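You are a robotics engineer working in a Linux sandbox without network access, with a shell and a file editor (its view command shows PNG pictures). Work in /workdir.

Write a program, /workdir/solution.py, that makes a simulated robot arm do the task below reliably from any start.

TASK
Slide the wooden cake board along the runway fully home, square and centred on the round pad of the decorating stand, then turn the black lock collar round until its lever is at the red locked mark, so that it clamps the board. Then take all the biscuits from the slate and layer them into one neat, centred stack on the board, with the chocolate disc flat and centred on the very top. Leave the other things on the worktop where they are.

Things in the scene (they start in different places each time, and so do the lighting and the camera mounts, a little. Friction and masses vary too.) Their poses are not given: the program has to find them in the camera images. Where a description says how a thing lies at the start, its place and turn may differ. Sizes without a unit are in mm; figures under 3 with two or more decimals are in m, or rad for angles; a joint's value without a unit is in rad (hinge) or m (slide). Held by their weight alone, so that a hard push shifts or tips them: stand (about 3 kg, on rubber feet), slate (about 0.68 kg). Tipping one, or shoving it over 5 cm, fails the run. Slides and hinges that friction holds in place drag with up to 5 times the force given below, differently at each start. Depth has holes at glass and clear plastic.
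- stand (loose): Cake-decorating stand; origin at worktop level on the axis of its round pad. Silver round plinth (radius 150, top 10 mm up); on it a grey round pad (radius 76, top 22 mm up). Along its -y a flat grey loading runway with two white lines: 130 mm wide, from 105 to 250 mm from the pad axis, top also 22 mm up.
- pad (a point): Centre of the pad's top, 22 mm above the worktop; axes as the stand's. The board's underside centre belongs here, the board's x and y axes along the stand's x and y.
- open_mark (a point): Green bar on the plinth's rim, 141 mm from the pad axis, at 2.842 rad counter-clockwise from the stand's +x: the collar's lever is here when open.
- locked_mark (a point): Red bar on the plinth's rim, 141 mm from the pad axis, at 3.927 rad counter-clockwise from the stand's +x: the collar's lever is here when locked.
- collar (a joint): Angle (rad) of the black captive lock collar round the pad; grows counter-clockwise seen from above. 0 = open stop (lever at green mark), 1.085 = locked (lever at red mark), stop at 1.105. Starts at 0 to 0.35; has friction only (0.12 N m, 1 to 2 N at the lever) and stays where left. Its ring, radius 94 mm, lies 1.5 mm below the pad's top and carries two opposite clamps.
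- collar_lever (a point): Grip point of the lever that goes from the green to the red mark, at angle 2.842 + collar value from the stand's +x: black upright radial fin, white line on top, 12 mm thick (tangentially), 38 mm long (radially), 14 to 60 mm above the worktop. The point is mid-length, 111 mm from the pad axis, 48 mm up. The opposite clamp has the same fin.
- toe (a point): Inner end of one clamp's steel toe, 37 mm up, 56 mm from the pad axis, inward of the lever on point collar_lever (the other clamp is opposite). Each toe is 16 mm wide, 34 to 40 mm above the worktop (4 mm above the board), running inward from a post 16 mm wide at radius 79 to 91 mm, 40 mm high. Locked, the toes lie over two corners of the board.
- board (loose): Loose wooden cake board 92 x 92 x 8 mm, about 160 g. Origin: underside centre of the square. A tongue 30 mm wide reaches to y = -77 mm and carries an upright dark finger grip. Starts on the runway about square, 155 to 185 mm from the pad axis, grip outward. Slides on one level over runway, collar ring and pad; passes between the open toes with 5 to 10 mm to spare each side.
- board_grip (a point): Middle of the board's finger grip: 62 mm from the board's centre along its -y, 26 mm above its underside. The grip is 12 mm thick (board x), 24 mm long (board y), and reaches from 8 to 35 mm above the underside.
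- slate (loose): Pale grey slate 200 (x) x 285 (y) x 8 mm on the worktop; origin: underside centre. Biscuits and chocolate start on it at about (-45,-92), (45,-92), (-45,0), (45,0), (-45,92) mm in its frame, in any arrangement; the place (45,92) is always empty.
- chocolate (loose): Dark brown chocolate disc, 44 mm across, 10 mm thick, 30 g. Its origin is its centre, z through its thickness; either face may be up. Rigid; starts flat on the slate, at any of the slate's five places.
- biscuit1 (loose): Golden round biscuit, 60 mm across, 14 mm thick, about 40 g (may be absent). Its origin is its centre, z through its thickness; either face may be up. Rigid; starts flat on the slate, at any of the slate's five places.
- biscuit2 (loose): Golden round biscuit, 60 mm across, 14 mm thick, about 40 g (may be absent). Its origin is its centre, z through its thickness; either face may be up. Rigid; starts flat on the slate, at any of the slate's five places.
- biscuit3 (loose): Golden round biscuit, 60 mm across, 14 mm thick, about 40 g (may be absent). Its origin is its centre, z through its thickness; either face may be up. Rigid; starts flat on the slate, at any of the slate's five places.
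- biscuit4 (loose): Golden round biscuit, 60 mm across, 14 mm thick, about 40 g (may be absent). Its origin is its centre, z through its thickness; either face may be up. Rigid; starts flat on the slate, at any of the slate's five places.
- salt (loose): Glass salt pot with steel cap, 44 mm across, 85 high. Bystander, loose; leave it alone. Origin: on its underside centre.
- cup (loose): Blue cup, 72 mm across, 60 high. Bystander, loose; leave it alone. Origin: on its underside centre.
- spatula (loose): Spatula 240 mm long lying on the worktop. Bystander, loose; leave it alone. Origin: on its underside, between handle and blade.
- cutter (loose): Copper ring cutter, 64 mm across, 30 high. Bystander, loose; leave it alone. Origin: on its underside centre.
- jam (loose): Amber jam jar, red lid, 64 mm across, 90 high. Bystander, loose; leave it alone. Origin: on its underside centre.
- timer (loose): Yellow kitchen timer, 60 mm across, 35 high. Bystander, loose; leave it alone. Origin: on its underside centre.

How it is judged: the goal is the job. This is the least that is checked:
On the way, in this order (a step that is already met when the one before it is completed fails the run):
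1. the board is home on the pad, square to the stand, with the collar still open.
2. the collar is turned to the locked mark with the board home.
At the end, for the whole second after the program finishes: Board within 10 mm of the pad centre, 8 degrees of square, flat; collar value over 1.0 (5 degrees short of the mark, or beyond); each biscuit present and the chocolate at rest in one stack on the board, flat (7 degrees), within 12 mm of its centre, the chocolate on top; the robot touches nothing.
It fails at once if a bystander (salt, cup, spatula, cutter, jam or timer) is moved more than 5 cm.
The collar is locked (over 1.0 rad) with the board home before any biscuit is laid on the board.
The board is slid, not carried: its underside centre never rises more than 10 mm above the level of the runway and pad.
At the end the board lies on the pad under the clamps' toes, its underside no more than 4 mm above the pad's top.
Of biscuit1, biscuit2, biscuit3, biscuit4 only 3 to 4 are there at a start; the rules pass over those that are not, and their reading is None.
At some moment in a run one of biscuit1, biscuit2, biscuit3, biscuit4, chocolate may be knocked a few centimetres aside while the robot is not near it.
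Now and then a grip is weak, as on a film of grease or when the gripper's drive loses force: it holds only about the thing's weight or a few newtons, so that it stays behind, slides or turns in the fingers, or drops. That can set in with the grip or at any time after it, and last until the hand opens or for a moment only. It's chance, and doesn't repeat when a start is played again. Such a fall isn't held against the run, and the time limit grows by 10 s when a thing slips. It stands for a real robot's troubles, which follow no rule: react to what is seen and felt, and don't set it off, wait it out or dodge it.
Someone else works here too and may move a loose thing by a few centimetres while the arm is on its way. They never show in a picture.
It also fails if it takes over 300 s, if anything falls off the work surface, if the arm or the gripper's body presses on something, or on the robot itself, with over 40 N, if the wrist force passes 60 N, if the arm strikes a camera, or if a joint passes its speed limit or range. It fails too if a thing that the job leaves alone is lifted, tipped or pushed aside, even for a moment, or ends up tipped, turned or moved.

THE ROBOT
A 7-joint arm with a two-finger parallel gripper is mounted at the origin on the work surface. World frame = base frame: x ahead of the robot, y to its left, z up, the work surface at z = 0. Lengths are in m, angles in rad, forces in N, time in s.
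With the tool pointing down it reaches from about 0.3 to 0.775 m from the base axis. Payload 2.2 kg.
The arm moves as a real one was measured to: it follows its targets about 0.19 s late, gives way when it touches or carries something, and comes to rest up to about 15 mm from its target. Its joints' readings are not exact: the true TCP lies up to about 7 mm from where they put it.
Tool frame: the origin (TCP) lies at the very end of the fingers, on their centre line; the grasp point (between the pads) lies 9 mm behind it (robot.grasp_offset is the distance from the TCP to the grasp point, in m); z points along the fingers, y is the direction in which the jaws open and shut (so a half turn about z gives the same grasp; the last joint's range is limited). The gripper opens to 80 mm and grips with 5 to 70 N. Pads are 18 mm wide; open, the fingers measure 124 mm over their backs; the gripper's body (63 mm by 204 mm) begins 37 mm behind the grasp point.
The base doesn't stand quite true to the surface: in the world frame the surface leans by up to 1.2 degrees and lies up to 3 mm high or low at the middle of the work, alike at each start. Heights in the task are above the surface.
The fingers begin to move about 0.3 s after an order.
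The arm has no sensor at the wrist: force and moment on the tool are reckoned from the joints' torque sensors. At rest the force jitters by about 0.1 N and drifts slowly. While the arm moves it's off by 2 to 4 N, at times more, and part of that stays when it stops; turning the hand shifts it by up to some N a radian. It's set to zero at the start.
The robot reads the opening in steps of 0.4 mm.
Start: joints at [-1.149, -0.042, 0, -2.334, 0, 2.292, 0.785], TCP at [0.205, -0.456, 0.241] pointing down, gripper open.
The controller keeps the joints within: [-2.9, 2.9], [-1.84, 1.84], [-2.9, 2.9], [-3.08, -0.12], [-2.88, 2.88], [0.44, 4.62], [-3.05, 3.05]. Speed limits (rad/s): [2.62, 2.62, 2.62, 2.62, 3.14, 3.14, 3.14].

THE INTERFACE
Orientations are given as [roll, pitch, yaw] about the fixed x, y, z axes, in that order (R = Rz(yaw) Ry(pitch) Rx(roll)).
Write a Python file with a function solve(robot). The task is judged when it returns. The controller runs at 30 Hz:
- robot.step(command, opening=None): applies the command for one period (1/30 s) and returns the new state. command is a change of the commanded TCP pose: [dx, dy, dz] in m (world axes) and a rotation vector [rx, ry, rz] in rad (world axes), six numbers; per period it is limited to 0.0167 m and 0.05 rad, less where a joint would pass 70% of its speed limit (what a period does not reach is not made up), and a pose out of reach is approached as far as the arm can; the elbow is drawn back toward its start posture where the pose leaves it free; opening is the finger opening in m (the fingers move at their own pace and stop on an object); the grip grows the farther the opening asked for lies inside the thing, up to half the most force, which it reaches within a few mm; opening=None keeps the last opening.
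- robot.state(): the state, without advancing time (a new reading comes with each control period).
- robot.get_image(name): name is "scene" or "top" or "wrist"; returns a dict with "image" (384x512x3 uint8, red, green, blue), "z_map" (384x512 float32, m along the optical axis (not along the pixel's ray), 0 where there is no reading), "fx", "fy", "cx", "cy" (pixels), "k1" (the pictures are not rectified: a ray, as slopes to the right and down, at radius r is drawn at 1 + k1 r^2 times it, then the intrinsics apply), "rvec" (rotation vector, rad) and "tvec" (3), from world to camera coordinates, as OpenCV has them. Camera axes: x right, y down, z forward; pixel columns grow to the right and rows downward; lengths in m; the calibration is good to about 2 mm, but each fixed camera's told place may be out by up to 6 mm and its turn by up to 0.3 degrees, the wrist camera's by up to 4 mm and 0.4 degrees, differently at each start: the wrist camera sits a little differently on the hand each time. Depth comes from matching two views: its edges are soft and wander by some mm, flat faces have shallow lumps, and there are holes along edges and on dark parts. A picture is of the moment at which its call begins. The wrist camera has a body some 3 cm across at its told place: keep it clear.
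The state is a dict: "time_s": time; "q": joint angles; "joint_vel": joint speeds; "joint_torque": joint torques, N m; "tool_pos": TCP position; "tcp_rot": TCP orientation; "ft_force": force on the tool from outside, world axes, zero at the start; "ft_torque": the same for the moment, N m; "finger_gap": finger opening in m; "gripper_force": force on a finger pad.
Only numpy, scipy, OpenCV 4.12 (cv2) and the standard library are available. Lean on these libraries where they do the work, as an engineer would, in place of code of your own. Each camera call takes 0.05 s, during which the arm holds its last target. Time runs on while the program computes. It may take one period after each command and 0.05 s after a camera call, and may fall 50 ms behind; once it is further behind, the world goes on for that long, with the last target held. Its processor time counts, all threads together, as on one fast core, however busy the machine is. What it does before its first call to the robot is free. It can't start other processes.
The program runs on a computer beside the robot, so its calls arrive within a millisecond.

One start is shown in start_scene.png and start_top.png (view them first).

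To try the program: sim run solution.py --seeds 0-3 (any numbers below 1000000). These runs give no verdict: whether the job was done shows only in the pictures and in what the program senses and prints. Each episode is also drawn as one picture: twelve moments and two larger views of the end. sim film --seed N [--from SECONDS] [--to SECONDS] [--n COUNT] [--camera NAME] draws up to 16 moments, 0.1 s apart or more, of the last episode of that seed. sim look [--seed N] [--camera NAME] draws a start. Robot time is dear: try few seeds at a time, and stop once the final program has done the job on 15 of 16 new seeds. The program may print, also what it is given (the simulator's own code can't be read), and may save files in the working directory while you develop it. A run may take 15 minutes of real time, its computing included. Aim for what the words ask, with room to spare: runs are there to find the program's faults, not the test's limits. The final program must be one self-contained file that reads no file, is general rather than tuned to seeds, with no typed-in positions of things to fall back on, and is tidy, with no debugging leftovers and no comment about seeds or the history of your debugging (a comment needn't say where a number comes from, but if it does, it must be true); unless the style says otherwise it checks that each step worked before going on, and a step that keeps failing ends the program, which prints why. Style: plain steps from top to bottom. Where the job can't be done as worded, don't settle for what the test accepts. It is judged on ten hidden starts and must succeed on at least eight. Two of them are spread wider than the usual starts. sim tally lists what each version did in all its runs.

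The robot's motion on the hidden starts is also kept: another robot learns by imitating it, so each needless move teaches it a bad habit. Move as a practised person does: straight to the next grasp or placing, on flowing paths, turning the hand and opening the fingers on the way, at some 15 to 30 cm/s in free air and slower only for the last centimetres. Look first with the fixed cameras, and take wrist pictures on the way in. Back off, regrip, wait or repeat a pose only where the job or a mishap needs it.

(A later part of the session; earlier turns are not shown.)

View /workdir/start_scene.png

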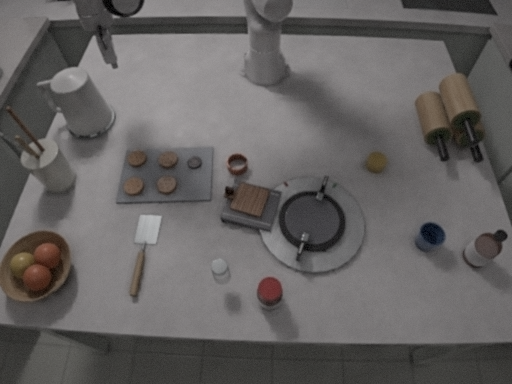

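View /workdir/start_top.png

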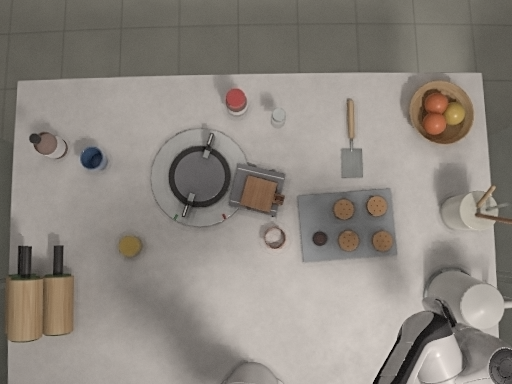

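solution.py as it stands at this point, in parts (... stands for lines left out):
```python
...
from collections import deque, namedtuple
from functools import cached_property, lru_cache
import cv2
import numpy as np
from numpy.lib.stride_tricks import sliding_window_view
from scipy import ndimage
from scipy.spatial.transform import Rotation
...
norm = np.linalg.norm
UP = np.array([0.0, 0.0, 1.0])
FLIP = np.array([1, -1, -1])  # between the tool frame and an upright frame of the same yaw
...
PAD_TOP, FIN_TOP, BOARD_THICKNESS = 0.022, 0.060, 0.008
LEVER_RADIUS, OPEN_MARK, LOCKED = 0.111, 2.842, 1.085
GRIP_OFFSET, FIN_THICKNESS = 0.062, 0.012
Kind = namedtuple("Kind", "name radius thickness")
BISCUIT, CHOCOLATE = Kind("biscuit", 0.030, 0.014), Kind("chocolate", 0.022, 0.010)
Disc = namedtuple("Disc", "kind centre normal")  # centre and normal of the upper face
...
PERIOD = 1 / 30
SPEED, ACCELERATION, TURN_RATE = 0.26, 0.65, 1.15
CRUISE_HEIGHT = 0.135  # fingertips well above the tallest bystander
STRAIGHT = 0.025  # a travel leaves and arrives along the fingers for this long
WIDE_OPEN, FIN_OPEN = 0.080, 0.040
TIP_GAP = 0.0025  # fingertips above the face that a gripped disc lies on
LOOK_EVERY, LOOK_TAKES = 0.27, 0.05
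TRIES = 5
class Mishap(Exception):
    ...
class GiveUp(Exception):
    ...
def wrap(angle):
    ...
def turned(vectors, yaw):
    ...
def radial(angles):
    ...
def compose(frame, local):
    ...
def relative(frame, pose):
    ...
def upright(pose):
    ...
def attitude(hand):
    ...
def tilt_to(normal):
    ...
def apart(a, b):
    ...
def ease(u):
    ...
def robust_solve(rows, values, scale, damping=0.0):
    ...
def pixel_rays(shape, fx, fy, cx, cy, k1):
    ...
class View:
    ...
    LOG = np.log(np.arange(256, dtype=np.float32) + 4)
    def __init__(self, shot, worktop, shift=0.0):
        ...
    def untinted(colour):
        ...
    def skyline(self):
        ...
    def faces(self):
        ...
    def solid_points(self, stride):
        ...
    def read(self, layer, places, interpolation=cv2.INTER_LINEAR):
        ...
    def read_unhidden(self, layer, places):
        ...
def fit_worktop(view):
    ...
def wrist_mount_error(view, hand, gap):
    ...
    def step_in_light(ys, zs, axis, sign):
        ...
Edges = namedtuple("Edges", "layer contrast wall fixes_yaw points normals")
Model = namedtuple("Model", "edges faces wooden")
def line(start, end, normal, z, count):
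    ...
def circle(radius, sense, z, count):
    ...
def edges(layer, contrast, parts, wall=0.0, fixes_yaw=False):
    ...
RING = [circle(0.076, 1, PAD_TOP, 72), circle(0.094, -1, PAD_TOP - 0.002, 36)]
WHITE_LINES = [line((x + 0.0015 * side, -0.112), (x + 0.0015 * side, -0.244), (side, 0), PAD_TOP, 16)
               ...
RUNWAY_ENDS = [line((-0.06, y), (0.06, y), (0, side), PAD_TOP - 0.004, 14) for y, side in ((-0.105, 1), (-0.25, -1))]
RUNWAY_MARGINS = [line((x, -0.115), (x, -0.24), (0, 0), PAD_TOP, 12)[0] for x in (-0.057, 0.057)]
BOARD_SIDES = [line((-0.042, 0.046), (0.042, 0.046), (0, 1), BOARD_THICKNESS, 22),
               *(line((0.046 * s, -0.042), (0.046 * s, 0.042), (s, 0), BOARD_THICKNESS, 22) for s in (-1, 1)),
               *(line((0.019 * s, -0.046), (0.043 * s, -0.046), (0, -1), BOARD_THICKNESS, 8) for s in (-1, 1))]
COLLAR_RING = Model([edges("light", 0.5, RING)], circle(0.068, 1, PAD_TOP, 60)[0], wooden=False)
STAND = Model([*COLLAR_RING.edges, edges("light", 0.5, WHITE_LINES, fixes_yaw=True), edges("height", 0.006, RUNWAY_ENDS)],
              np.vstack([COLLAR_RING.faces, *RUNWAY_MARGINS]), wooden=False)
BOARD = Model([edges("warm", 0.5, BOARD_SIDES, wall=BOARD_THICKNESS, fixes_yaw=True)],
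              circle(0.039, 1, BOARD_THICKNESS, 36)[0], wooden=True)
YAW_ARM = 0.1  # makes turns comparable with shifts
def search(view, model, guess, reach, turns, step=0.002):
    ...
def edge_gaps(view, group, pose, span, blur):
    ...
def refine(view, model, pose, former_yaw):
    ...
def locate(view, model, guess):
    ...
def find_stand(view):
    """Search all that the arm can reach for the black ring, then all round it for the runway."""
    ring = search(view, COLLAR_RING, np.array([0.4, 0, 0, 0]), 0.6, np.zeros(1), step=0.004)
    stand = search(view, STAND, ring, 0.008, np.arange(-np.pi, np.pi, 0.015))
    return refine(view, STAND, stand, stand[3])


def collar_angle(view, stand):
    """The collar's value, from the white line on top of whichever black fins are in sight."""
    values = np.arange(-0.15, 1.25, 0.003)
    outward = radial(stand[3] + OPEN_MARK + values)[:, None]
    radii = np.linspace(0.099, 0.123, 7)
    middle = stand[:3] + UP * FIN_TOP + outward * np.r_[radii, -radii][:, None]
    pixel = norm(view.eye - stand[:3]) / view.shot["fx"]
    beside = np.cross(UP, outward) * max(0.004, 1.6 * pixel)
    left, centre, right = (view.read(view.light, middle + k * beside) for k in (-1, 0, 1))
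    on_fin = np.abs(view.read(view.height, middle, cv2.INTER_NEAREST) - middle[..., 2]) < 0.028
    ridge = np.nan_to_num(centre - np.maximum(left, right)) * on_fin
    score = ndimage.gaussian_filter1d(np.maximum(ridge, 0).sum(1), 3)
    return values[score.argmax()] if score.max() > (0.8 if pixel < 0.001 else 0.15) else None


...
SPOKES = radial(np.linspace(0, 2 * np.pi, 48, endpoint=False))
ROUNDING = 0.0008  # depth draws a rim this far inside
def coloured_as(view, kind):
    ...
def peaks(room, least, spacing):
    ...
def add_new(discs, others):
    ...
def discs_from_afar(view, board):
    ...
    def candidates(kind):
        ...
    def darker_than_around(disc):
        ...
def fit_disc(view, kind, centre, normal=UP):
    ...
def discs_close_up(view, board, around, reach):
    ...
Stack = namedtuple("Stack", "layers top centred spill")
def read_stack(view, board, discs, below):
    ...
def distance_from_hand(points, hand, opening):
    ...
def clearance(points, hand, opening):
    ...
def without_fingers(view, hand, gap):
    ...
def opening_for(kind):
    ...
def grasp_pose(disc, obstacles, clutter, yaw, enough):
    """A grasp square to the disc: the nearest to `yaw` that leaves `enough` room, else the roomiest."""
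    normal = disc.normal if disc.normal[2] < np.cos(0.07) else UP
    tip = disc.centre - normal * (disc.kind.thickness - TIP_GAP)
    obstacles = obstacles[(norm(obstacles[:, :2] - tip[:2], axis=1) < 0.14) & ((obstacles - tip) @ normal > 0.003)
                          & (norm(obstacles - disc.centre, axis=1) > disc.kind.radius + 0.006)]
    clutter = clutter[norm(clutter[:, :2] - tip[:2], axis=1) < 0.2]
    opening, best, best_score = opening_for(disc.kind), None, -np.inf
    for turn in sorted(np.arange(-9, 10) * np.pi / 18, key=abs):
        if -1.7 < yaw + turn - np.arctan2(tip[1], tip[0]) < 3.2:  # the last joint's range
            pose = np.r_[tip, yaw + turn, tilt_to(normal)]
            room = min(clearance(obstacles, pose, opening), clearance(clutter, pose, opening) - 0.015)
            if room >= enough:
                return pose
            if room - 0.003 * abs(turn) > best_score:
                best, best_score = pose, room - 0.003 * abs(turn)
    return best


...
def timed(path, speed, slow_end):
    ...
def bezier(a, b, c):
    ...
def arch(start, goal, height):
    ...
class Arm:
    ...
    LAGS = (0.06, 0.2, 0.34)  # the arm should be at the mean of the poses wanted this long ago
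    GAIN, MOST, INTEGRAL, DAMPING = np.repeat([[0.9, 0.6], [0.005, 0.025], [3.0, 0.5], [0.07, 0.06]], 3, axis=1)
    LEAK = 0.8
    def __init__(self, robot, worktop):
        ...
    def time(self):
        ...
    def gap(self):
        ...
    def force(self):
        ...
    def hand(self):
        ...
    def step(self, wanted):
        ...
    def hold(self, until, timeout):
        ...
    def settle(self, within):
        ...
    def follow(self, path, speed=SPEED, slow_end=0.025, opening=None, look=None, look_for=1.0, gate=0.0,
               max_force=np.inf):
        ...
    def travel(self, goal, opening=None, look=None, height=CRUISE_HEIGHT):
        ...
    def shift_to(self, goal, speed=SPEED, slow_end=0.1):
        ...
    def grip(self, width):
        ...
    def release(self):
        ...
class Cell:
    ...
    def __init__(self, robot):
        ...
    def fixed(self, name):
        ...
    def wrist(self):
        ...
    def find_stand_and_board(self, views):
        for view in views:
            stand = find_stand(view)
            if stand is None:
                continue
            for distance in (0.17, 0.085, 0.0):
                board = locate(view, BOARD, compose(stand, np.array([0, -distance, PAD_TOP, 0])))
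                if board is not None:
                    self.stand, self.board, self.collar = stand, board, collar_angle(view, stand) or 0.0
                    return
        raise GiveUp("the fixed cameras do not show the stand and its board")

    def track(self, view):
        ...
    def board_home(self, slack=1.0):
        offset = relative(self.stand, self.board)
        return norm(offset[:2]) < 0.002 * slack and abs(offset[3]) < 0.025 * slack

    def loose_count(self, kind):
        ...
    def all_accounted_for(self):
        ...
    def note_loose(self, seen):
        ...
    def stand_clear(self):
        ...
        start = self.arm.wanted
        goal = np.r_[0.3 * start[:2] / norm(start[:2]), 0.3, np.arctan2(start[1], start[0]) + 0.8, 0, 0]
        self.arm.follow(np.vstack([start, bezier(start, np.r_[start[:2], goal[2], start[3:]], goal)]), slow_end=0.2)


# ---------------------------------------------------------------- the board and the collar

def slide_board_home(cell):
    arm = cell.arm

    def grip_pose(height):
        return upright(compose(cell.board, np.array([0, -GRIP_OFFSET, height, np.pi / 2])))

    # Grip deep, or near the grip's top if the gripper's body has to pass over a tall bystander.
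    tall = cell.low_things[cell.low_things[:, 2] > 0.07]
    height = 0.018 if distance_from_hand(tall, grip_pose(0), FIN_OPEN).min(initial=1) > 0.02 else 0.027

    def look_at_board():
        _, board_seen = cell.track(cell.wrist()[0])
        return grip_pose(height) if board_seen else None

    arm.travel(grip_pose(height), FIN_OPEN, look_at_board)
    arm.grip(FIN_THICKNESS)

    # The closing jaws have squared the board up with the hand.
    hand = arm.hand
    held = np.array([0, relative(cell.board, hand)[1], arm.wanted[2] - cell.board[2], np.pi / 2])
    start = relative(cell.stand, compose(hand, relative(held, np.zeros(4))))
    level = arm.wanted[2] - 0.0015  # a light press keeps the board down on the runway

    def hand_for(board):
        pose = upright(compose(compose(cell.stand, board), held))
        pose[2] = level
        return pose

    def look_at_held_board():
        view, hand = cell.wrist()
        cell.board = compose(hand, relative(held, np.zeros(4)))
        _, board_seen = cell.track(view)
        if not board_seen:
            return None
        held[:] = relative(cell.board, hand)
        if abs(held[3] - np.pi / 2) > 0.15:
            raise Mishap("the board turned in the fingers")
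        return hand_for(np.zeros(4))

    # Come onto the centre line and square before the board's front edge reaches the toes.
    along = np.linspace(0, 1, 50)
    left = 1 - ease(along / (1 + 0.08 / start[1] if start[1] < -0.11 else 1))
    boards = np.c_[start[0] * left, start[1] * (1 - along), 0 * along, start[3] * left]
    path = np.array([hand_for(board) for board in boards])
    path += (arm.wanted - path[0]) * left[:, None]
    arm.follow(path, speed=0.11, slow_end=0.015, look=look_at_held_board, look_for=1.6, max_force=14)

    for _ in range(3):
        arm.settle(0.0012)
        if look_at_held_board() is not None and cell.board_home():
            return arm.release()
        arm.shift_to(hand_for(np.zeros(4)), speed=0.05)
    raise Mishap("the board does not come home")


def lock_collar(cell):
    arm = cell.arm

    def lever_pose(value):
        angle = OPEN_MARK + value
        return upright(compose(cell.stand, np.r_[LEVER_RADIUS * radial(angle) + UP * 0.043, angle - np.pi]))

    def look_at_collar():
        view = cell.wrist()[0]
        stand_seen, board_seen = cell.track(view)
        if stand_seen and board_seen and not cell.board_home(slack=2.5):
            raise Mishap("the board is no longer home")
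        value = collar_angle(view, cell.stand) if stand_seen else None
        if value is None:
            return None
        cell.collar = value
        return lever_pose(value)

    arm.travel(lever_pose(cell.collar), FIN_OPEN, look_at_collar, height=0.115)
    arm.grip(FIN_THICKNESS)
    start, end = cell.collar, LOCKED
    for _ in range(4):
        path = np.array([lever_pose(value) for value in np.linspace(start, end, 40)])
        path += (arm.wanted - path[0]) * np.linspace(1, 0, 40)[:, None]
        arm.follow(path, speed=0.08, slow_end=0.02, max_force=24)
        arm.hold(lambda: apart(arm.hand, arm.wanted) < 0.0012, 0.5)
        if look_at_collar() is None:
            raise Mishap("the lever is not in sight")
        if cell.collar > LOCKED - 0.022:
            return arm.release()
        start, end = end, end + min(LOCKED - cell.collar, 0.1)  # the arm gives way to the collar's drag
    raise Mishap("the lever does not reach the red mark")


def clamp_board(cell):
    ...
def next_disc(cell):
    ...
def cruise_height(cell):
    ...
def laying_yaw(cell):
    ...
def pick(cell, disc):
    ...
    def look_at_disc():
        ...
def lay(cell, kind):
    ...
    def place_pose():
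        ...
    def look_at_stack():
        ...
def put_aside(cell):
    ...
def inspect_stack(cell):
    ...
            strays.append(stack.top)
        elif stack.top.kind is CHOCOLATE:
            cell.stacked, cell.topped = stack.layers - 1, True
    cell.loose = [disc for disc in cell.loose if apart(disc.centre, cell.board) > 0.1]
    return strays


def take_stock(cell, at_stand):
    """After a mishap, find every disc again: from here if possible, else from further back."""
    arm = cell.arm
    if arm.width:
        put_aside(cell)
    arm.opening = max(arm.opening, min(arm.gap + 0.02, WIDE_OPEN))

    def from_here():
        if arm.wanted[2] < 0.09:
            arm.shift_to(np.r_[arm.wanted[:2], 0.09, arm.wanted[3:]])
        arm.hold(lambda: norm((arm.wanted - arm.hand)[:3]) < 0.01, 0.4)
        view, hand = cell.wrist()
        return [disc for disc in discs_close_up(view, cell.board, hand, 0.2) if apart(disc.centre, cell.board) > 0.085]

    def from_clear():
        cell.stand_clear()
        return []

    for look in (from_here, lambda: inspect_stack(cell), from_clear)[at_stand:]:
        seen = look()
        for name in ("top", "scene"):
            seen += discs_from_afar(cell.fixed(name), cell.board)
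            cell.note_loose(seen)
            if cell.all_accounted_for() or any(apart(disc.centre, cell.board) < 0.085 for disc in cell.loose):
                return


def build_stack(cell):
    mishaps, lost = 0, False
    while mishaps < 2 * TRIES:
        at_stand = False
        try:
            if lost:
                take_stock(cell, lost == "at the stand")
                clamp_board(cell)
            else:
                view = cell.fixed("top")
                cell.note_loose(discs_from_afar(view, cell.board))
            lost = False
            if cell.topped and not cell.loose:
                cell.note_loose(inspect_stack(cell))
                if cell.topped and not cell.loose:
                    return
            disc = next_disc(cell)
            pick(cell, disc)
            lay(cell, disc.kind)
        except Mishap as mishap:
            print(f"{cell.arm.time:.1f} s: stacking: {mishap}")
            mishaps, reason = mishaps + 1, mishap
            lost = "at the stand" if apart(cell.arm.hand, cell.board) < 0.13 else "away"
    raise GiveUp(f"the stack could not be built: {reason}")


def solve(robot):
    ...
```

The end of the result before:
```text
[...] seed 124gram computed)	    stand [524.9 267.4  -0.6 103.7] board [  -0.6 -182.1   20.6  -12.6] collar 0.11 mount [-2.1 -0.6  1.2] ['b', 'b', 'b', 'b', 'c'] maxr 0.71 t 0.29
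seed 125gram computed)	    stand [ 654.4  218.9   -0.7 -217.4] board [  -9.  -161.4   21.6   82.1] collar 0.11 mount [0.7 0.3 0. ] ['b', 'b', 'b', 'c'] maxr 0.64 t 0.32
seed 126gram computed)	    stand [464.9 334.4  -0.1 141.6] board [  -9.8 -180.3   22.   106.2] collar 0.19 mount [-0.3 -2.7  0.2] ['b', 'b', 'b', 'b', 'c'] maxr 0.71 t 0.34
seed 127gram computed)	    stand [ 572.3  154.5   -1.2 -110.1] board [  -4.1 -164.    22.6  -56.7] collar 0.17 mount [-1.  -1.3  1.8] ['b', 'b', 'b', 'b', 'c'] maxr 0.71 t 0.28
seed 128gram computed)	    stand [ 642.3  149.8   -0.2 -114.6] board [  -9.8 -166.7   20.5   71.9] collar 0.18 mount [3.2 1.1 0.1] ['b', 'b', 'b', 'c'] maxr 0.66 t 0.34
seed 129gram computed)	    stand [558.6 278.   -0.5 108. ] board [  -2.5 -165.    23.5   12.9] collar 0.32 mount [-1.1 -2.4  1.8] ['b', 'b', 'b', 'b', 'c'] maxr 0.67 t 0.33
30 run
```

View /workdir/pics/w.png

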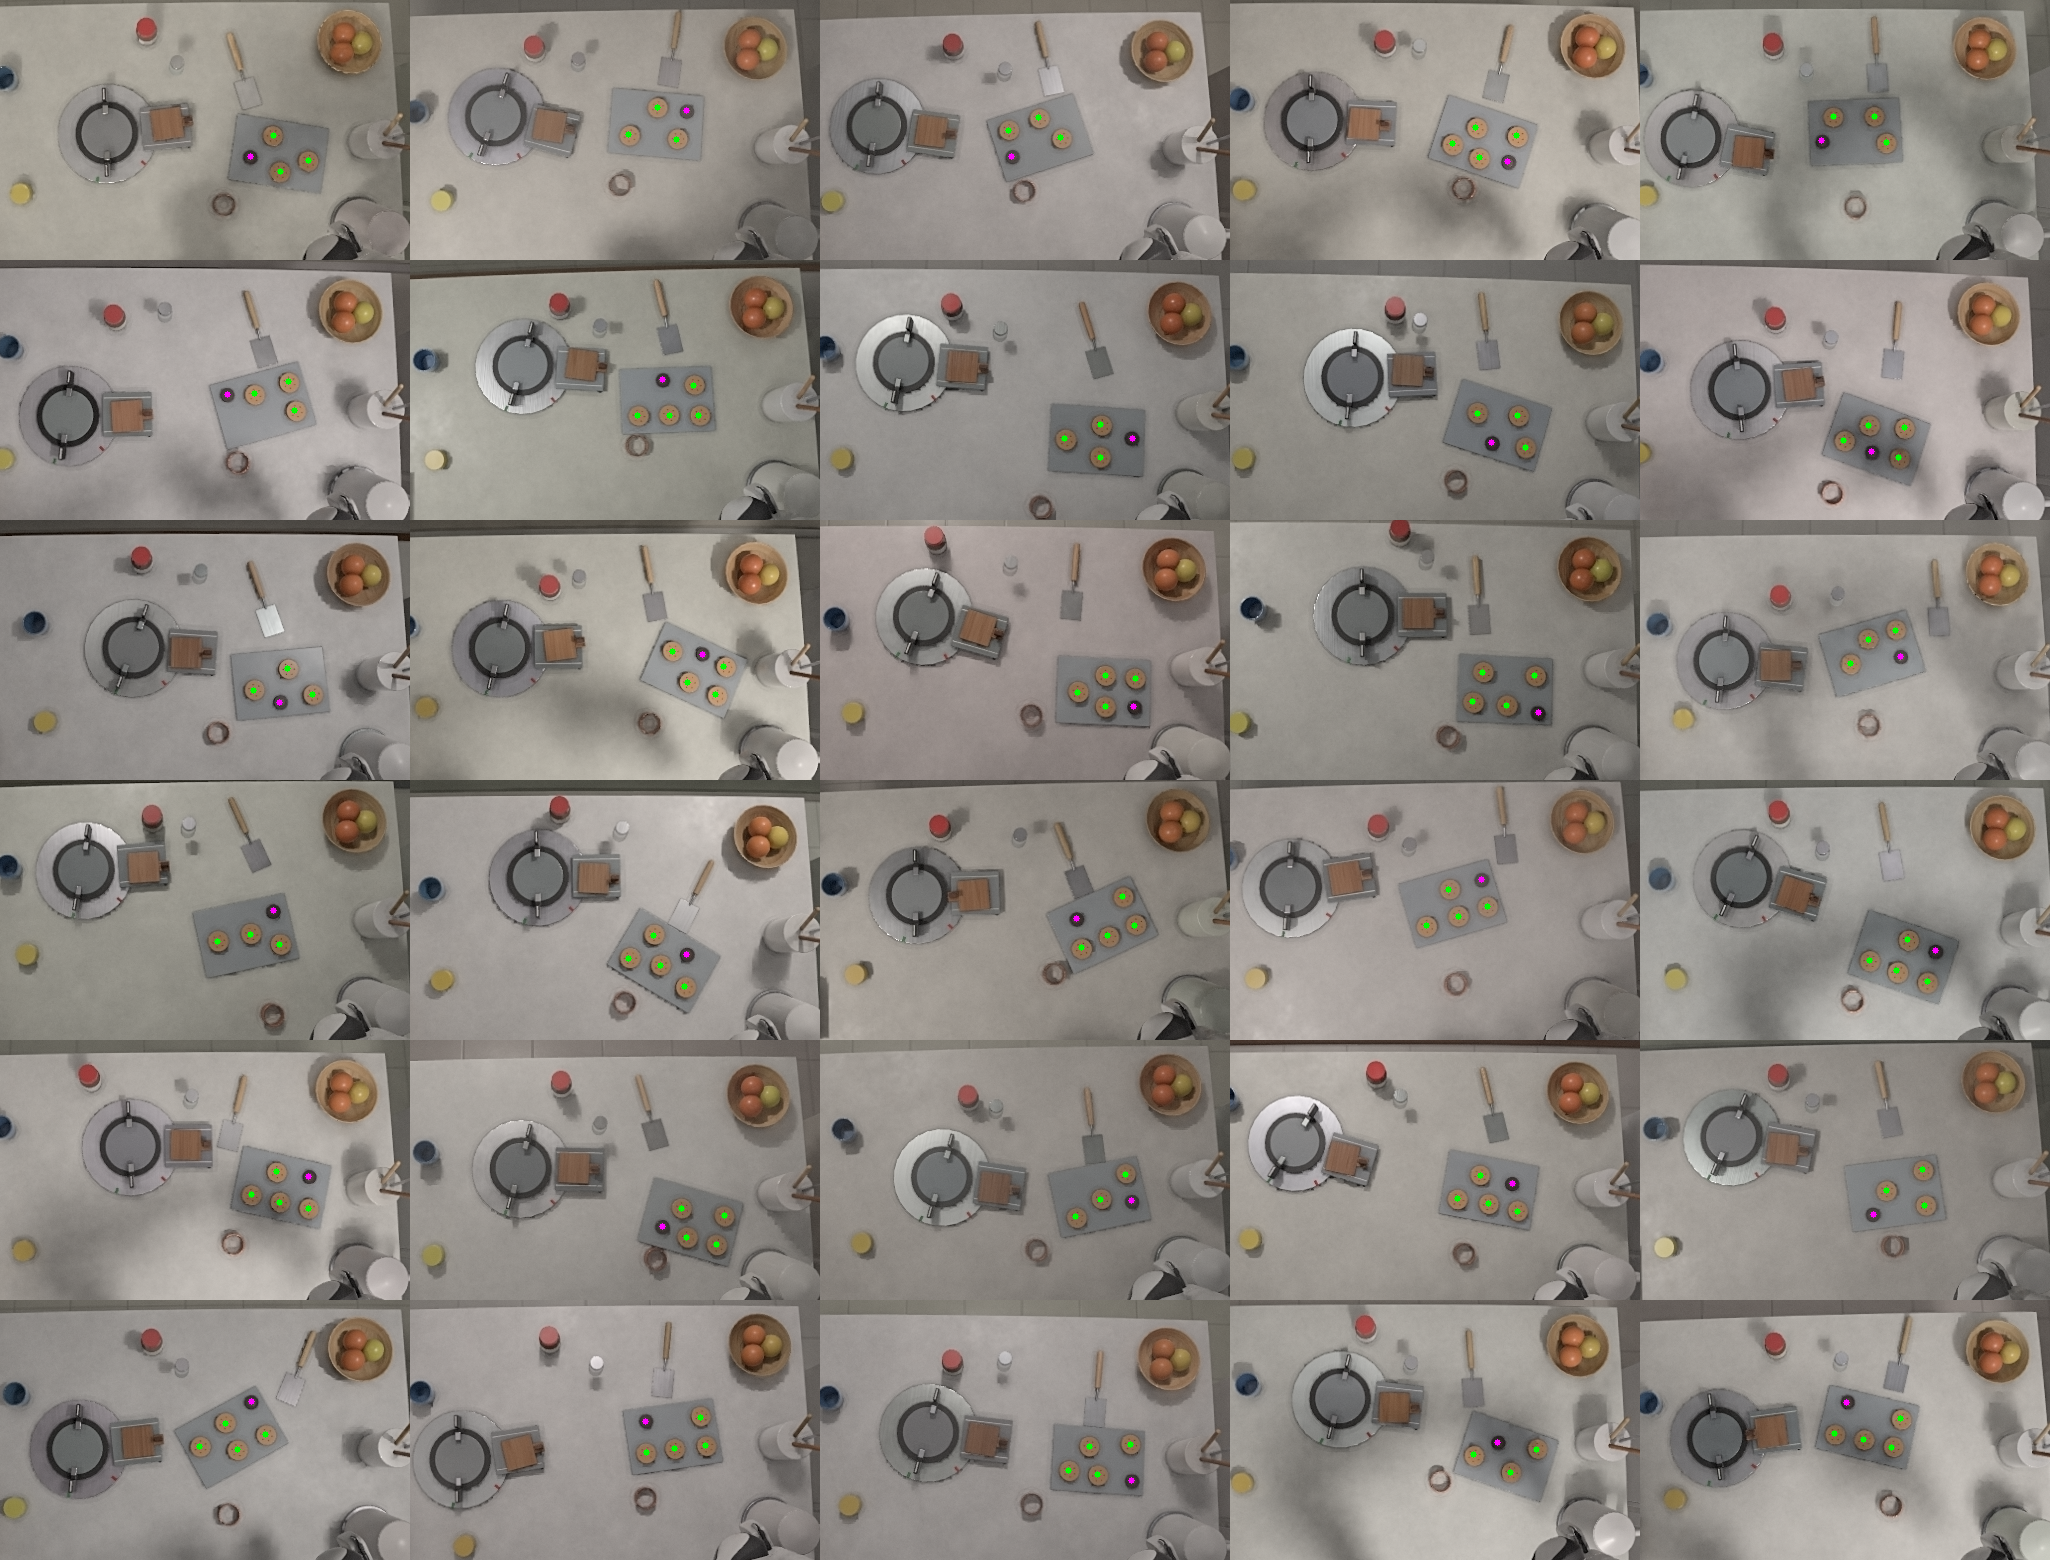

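```bash
cd /workdir; python3 -c "
import cv2,glob,numpy as np
I=[cv2.imread(f) for f in sorted(glob.glob('data/det_*'))]
o=[]
for im in I:
    f=im.astype(float);m=((f[...,2]-f[...,0])>35)&((f[...,2]-f[...,1])>.55*(f[...,2]-f[...,0]));m[:,215:]=0;m[:50]=0
    n,l,st,c=cv2.connectedComponentsWithStats(m.astype('u1'));x,y=c[1+st[1:,4].argmax()].astype(int);o.append(cv2.resize(im[y-35:y+35,x-45:x+45],None,fx=3.5,fy=3.5,interpolation=cv2.INTER_CUBIC))
cv2.imwrite('pics/w.png',np.vstack([np.hstack(o[i:i+5]) for i in range(0,30,5)]))"
```

View /workdir/pics/w.png

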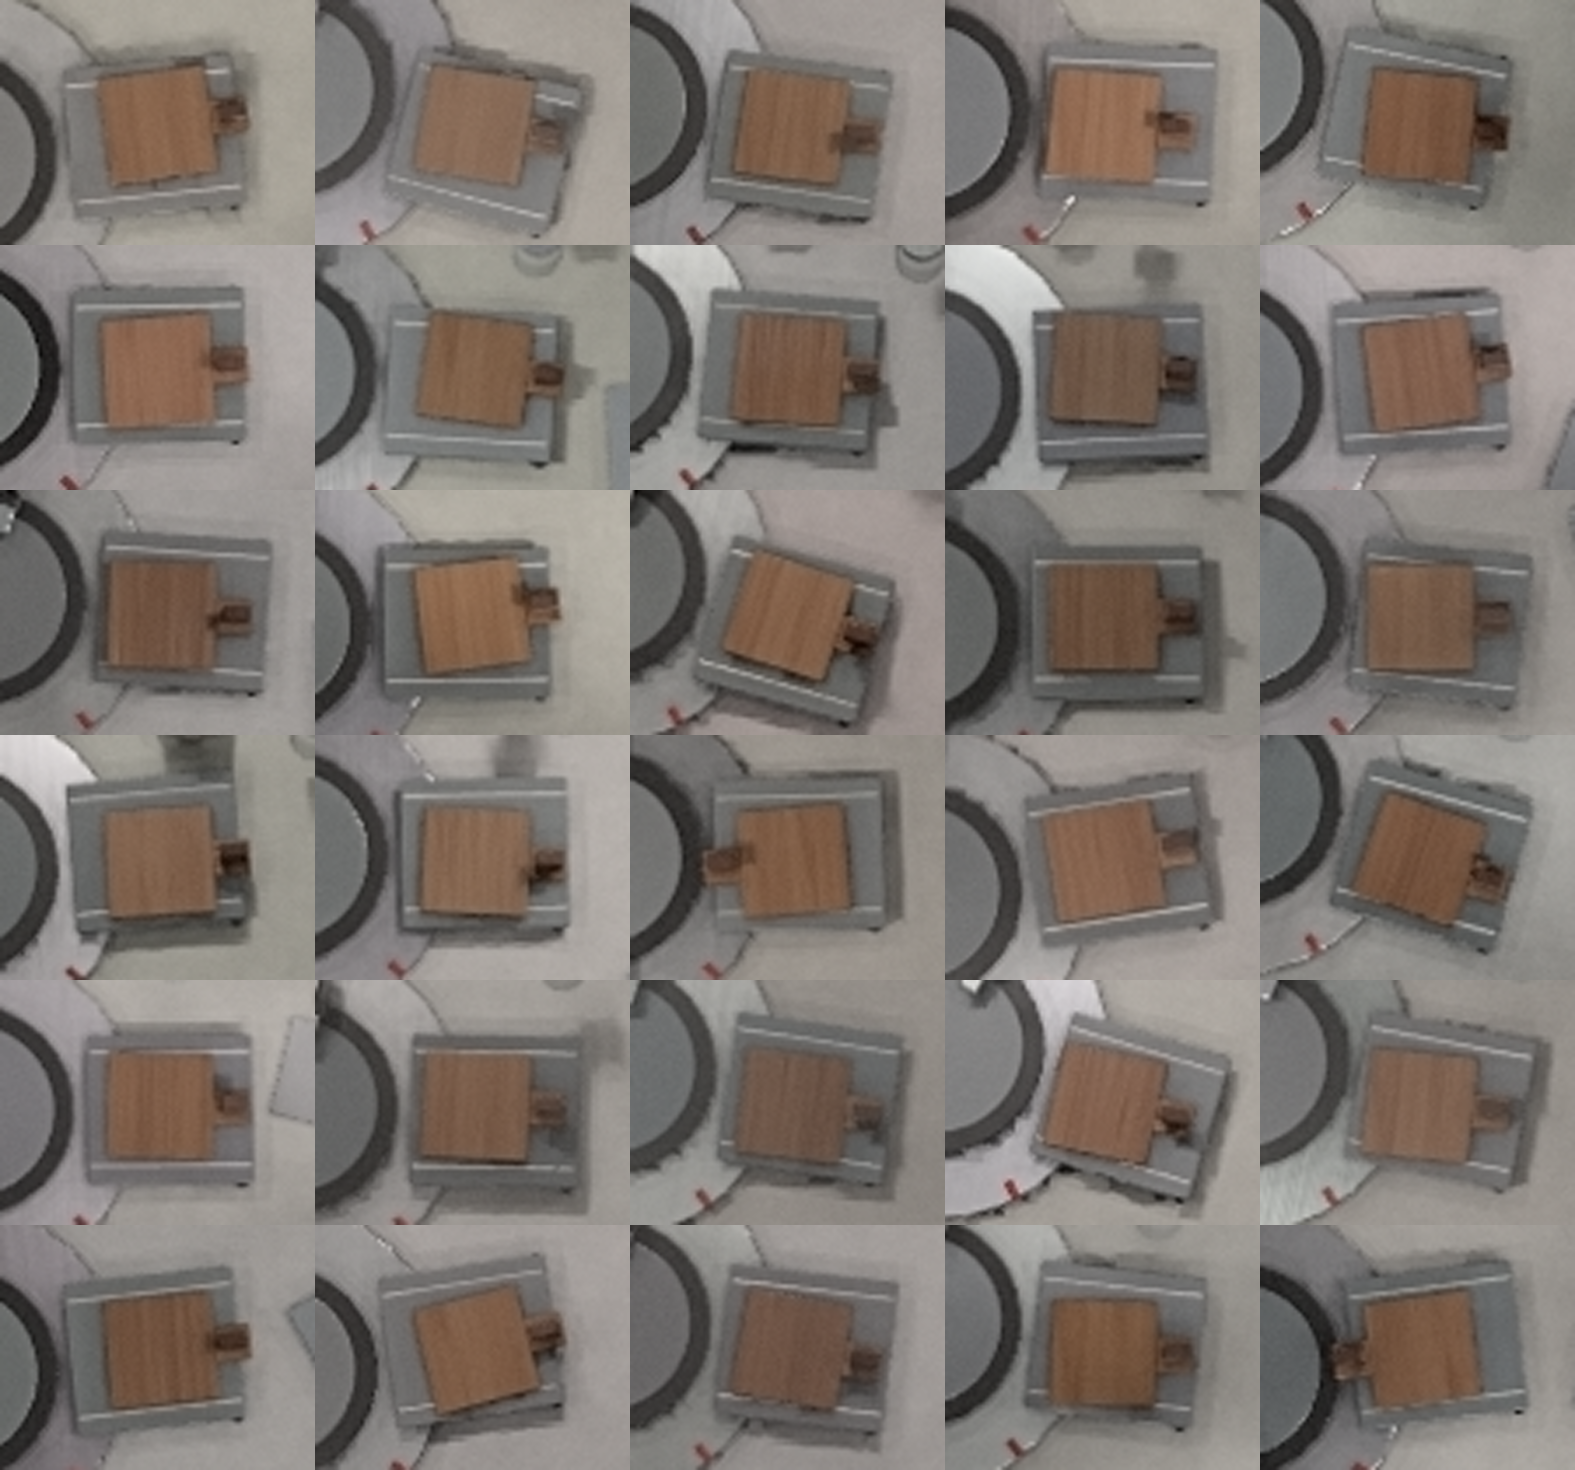

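```bash
cd /workdir; python3 - <<'E'
def rep(a,b):
    global s
    assert a in s,a
    s=s.replace(a,b)
s=open('part1.py').read()
rep('''def collar_angle(''','''def find_board(view, stand):
    """Search the runway and the pad for the board's square, then see which side has the tongue."""
    tongue = np.mgrid[-0.008:0.008:5j, -0.07:-0.055:5j, BOARD_THICKNESS:BOARD_THICKNESS:1j].T[0]
    for distance in (0.17, 0.085, 0.0):
        guess = compose(stand, np.array([0, -distance, PAD_TOP, 0]))
        square = search(view, BOARD, guess, 0.056, np.arange(-17, 18) * 0.045)
        square[3] = max(square[3] + np.arange(-2, 2) * np.pi / 2,
                        key=lambda yaw: view.read(view.warm, square[:3] + turned(tongue, yaw)).mean())
        board = refine(view, BOARD, square, square[3])
        if board is not None:
            return board
    return None


def collar_angle(''')
open('part1.py','w').write(s)
s=open('part3.py').read()
a=s.index('            if stand is None:\n                continue');b=s.index('        raise GiveUp("the fixed')
s=s[:a]+'''            board = None if stand is None else find_board(view, stand)
            if board is not None:
                self.stand, self.board, self.collar = stand, board, collar_angle(view, stand) or 0.0
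                return
'''+s[b:]
rep("abs(offset[3]) < 0.025 * slack","abs(wrap(offset[3])) < 0.025 * slack")
a=s.index('    def grip_pose(height)');b=s.index('    arm.grip(FIN_THICKNESS)')
s=s[:a]+'''    # Grip deep, or near the grip's top if the gripper's body has to pass over a tall bystander.
    x, y, z = turned(cell.low_things - cell.stand[:3], -cell.stand[3]).T
    height = 0.027 if ((np.abs(x) < 0.135) & (np.abs(y + 0.15) < 0.16) & (z > 0.072)).any() else 0.018

    # Count the board's yaw so that the last joint can turn it square, even if it lies back to front.
    bearing = np.arctan2(cell.board[1], cell.board[0])
    cell.board[3] = bearing - 1.1 + wrap(cell.board[3] - bearing + 1.1)

    def grip_pose():
        pose = upright(compose(cell.board, np.array([0, -GRIP_OFFSET, height, np.pi / 2])))
        pose[3] = max(pose[3], np.arctan2(pose[1], pose[0]) + YAW_RANGE[0])
        return pose

    def look_at_board():
        _, board_seen = cell.track(cell.wrist()[0])
        return grip_pose() if board_seen else None

    arm.travel(grip_pose(), FIN_OPEN, look_at_board)
'''+s[b:]
a=s.index('    # Come onto');b=s.index('    path = np.array([hand_for')
s=s[:a]+'''    # Come onto the centre line and square before the front edge reaches the toes; a big turn leads the slide.
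    u, lead = np.linspace(0, 1, 80), 1 + abs(start[3]) / 2
    left = 1 - ease(u / (1 + 0.08 / start[1] if start[1] < -0.11 else 1) ** (1 / lead))
    boards = np.c_[start[0] * left, start[1] * (1 - u ** lead), 0 * u, start[3] * left]
'''+s[b:]
rep("max_force=14)","max_force=14 + 5 * abs(start[3]))")
rep("def slide_board_home(cell):\n    arm = cell.arm\n\n","def slide_board_home(cell):\n    arm = cell.arm\n")

rep('''def take_stock(cell, at_stand):''','''def take_stock(cell):''')
rep('''    arm = cell.arm
    if arm.width:
        put_aside(cell)
    arm.opening = max(arm.opening, min(arm.gap + 0.02, WIDE_OPEN))
''','''    arm = cell.arm
    at_stand = apart(arm.hand, cell.board) < 0.13
    if arm.width:
        put_aside(cell)
    arm.opening = max(arm.opening, min(arm.gap + 0.024, WIDE_OPEN))
''')
rep('''    for look in (from_here, lambda: inspect_stack(cell), from_clear)[at_stand:]:
        seen = look()''','''    def from_above_stand():
        return inspect_stack(cell)

    for look in ([] if at_stand else [from_here]) + [from_above_stand, from_clear]:
        seen += look()''')
rep('''    def from_here():''','''    seen = []

    def from_here():''')
a=s.index('def build_stack');b=s.index('def solve')
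s=s[:a]+'''def build_stack(cell):
    reason = None
    for _ in range(2 * TRIES):
        try:
            if reason:
                take_stock(cell)
                clamp_board(cell)
            else:
                cell.note_loose(discs_from_afar(cell.fixed("top"), cell.board))
            while cell.loose or not cell.topped:
                disc = next_disc(cell)
                pick(cell, disc)
                lay(cell, disc.kind)
                cell.note_loose(inspect_stack(cell) if cell.topped else discs_from_afar(cell.fixed("top"), cell.board))
            return
        except Mishap as mishap:
            print(f"{cell.arm.time:.1f} s: stacking: {mishap}")
            reason = mishap
    raise GiveUp(f"the stack could not be built: {reason}")


'''+s[b:]
open('part3.py','w').write(s)
s=open('part1.py').read()
rep("        if -1.7 < yaw + turn - np.arctan2(tip[1], tip[0]) < 3.2:  # the last joint's range","        if YAW_RANGE[0] < yaw + turn - np.arctan2(tip[1], tip[0]) < YAW_RANGE[1]:")
rep("TRIES = 5","YAW_RANGE = (-2.15, 3.6)  # of the hand about its bearing from the base, set by the last joint\nTRIES = 5")
open('part1.py','w').write(s)
E
cat part1.py part2.py part3.py > solution.py; cat solution.py - > probe5.py <<'E'
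def solve(robot):
    c=Cell(robot);print(relative(c.stand,c.board).round(3))
E
sim run probe5.py --seeds 116-119 | grep '\['; sim run probe5.py --seeds 128-129 | grep '\['
```

```text
    [-0.001 -0.165  0.021  0.001]
    [-0.009 -0.167  0.02  -0.069]
    [-0.007 -0.174  0.023 -3.075]
    [-0.005 -0.169  0.022 -0.064]
    [-0.01  -0.167  0.02   0.072]
    [-3.000e-03 -1.650e-01  2.300e-02 -3.131e+00]
```

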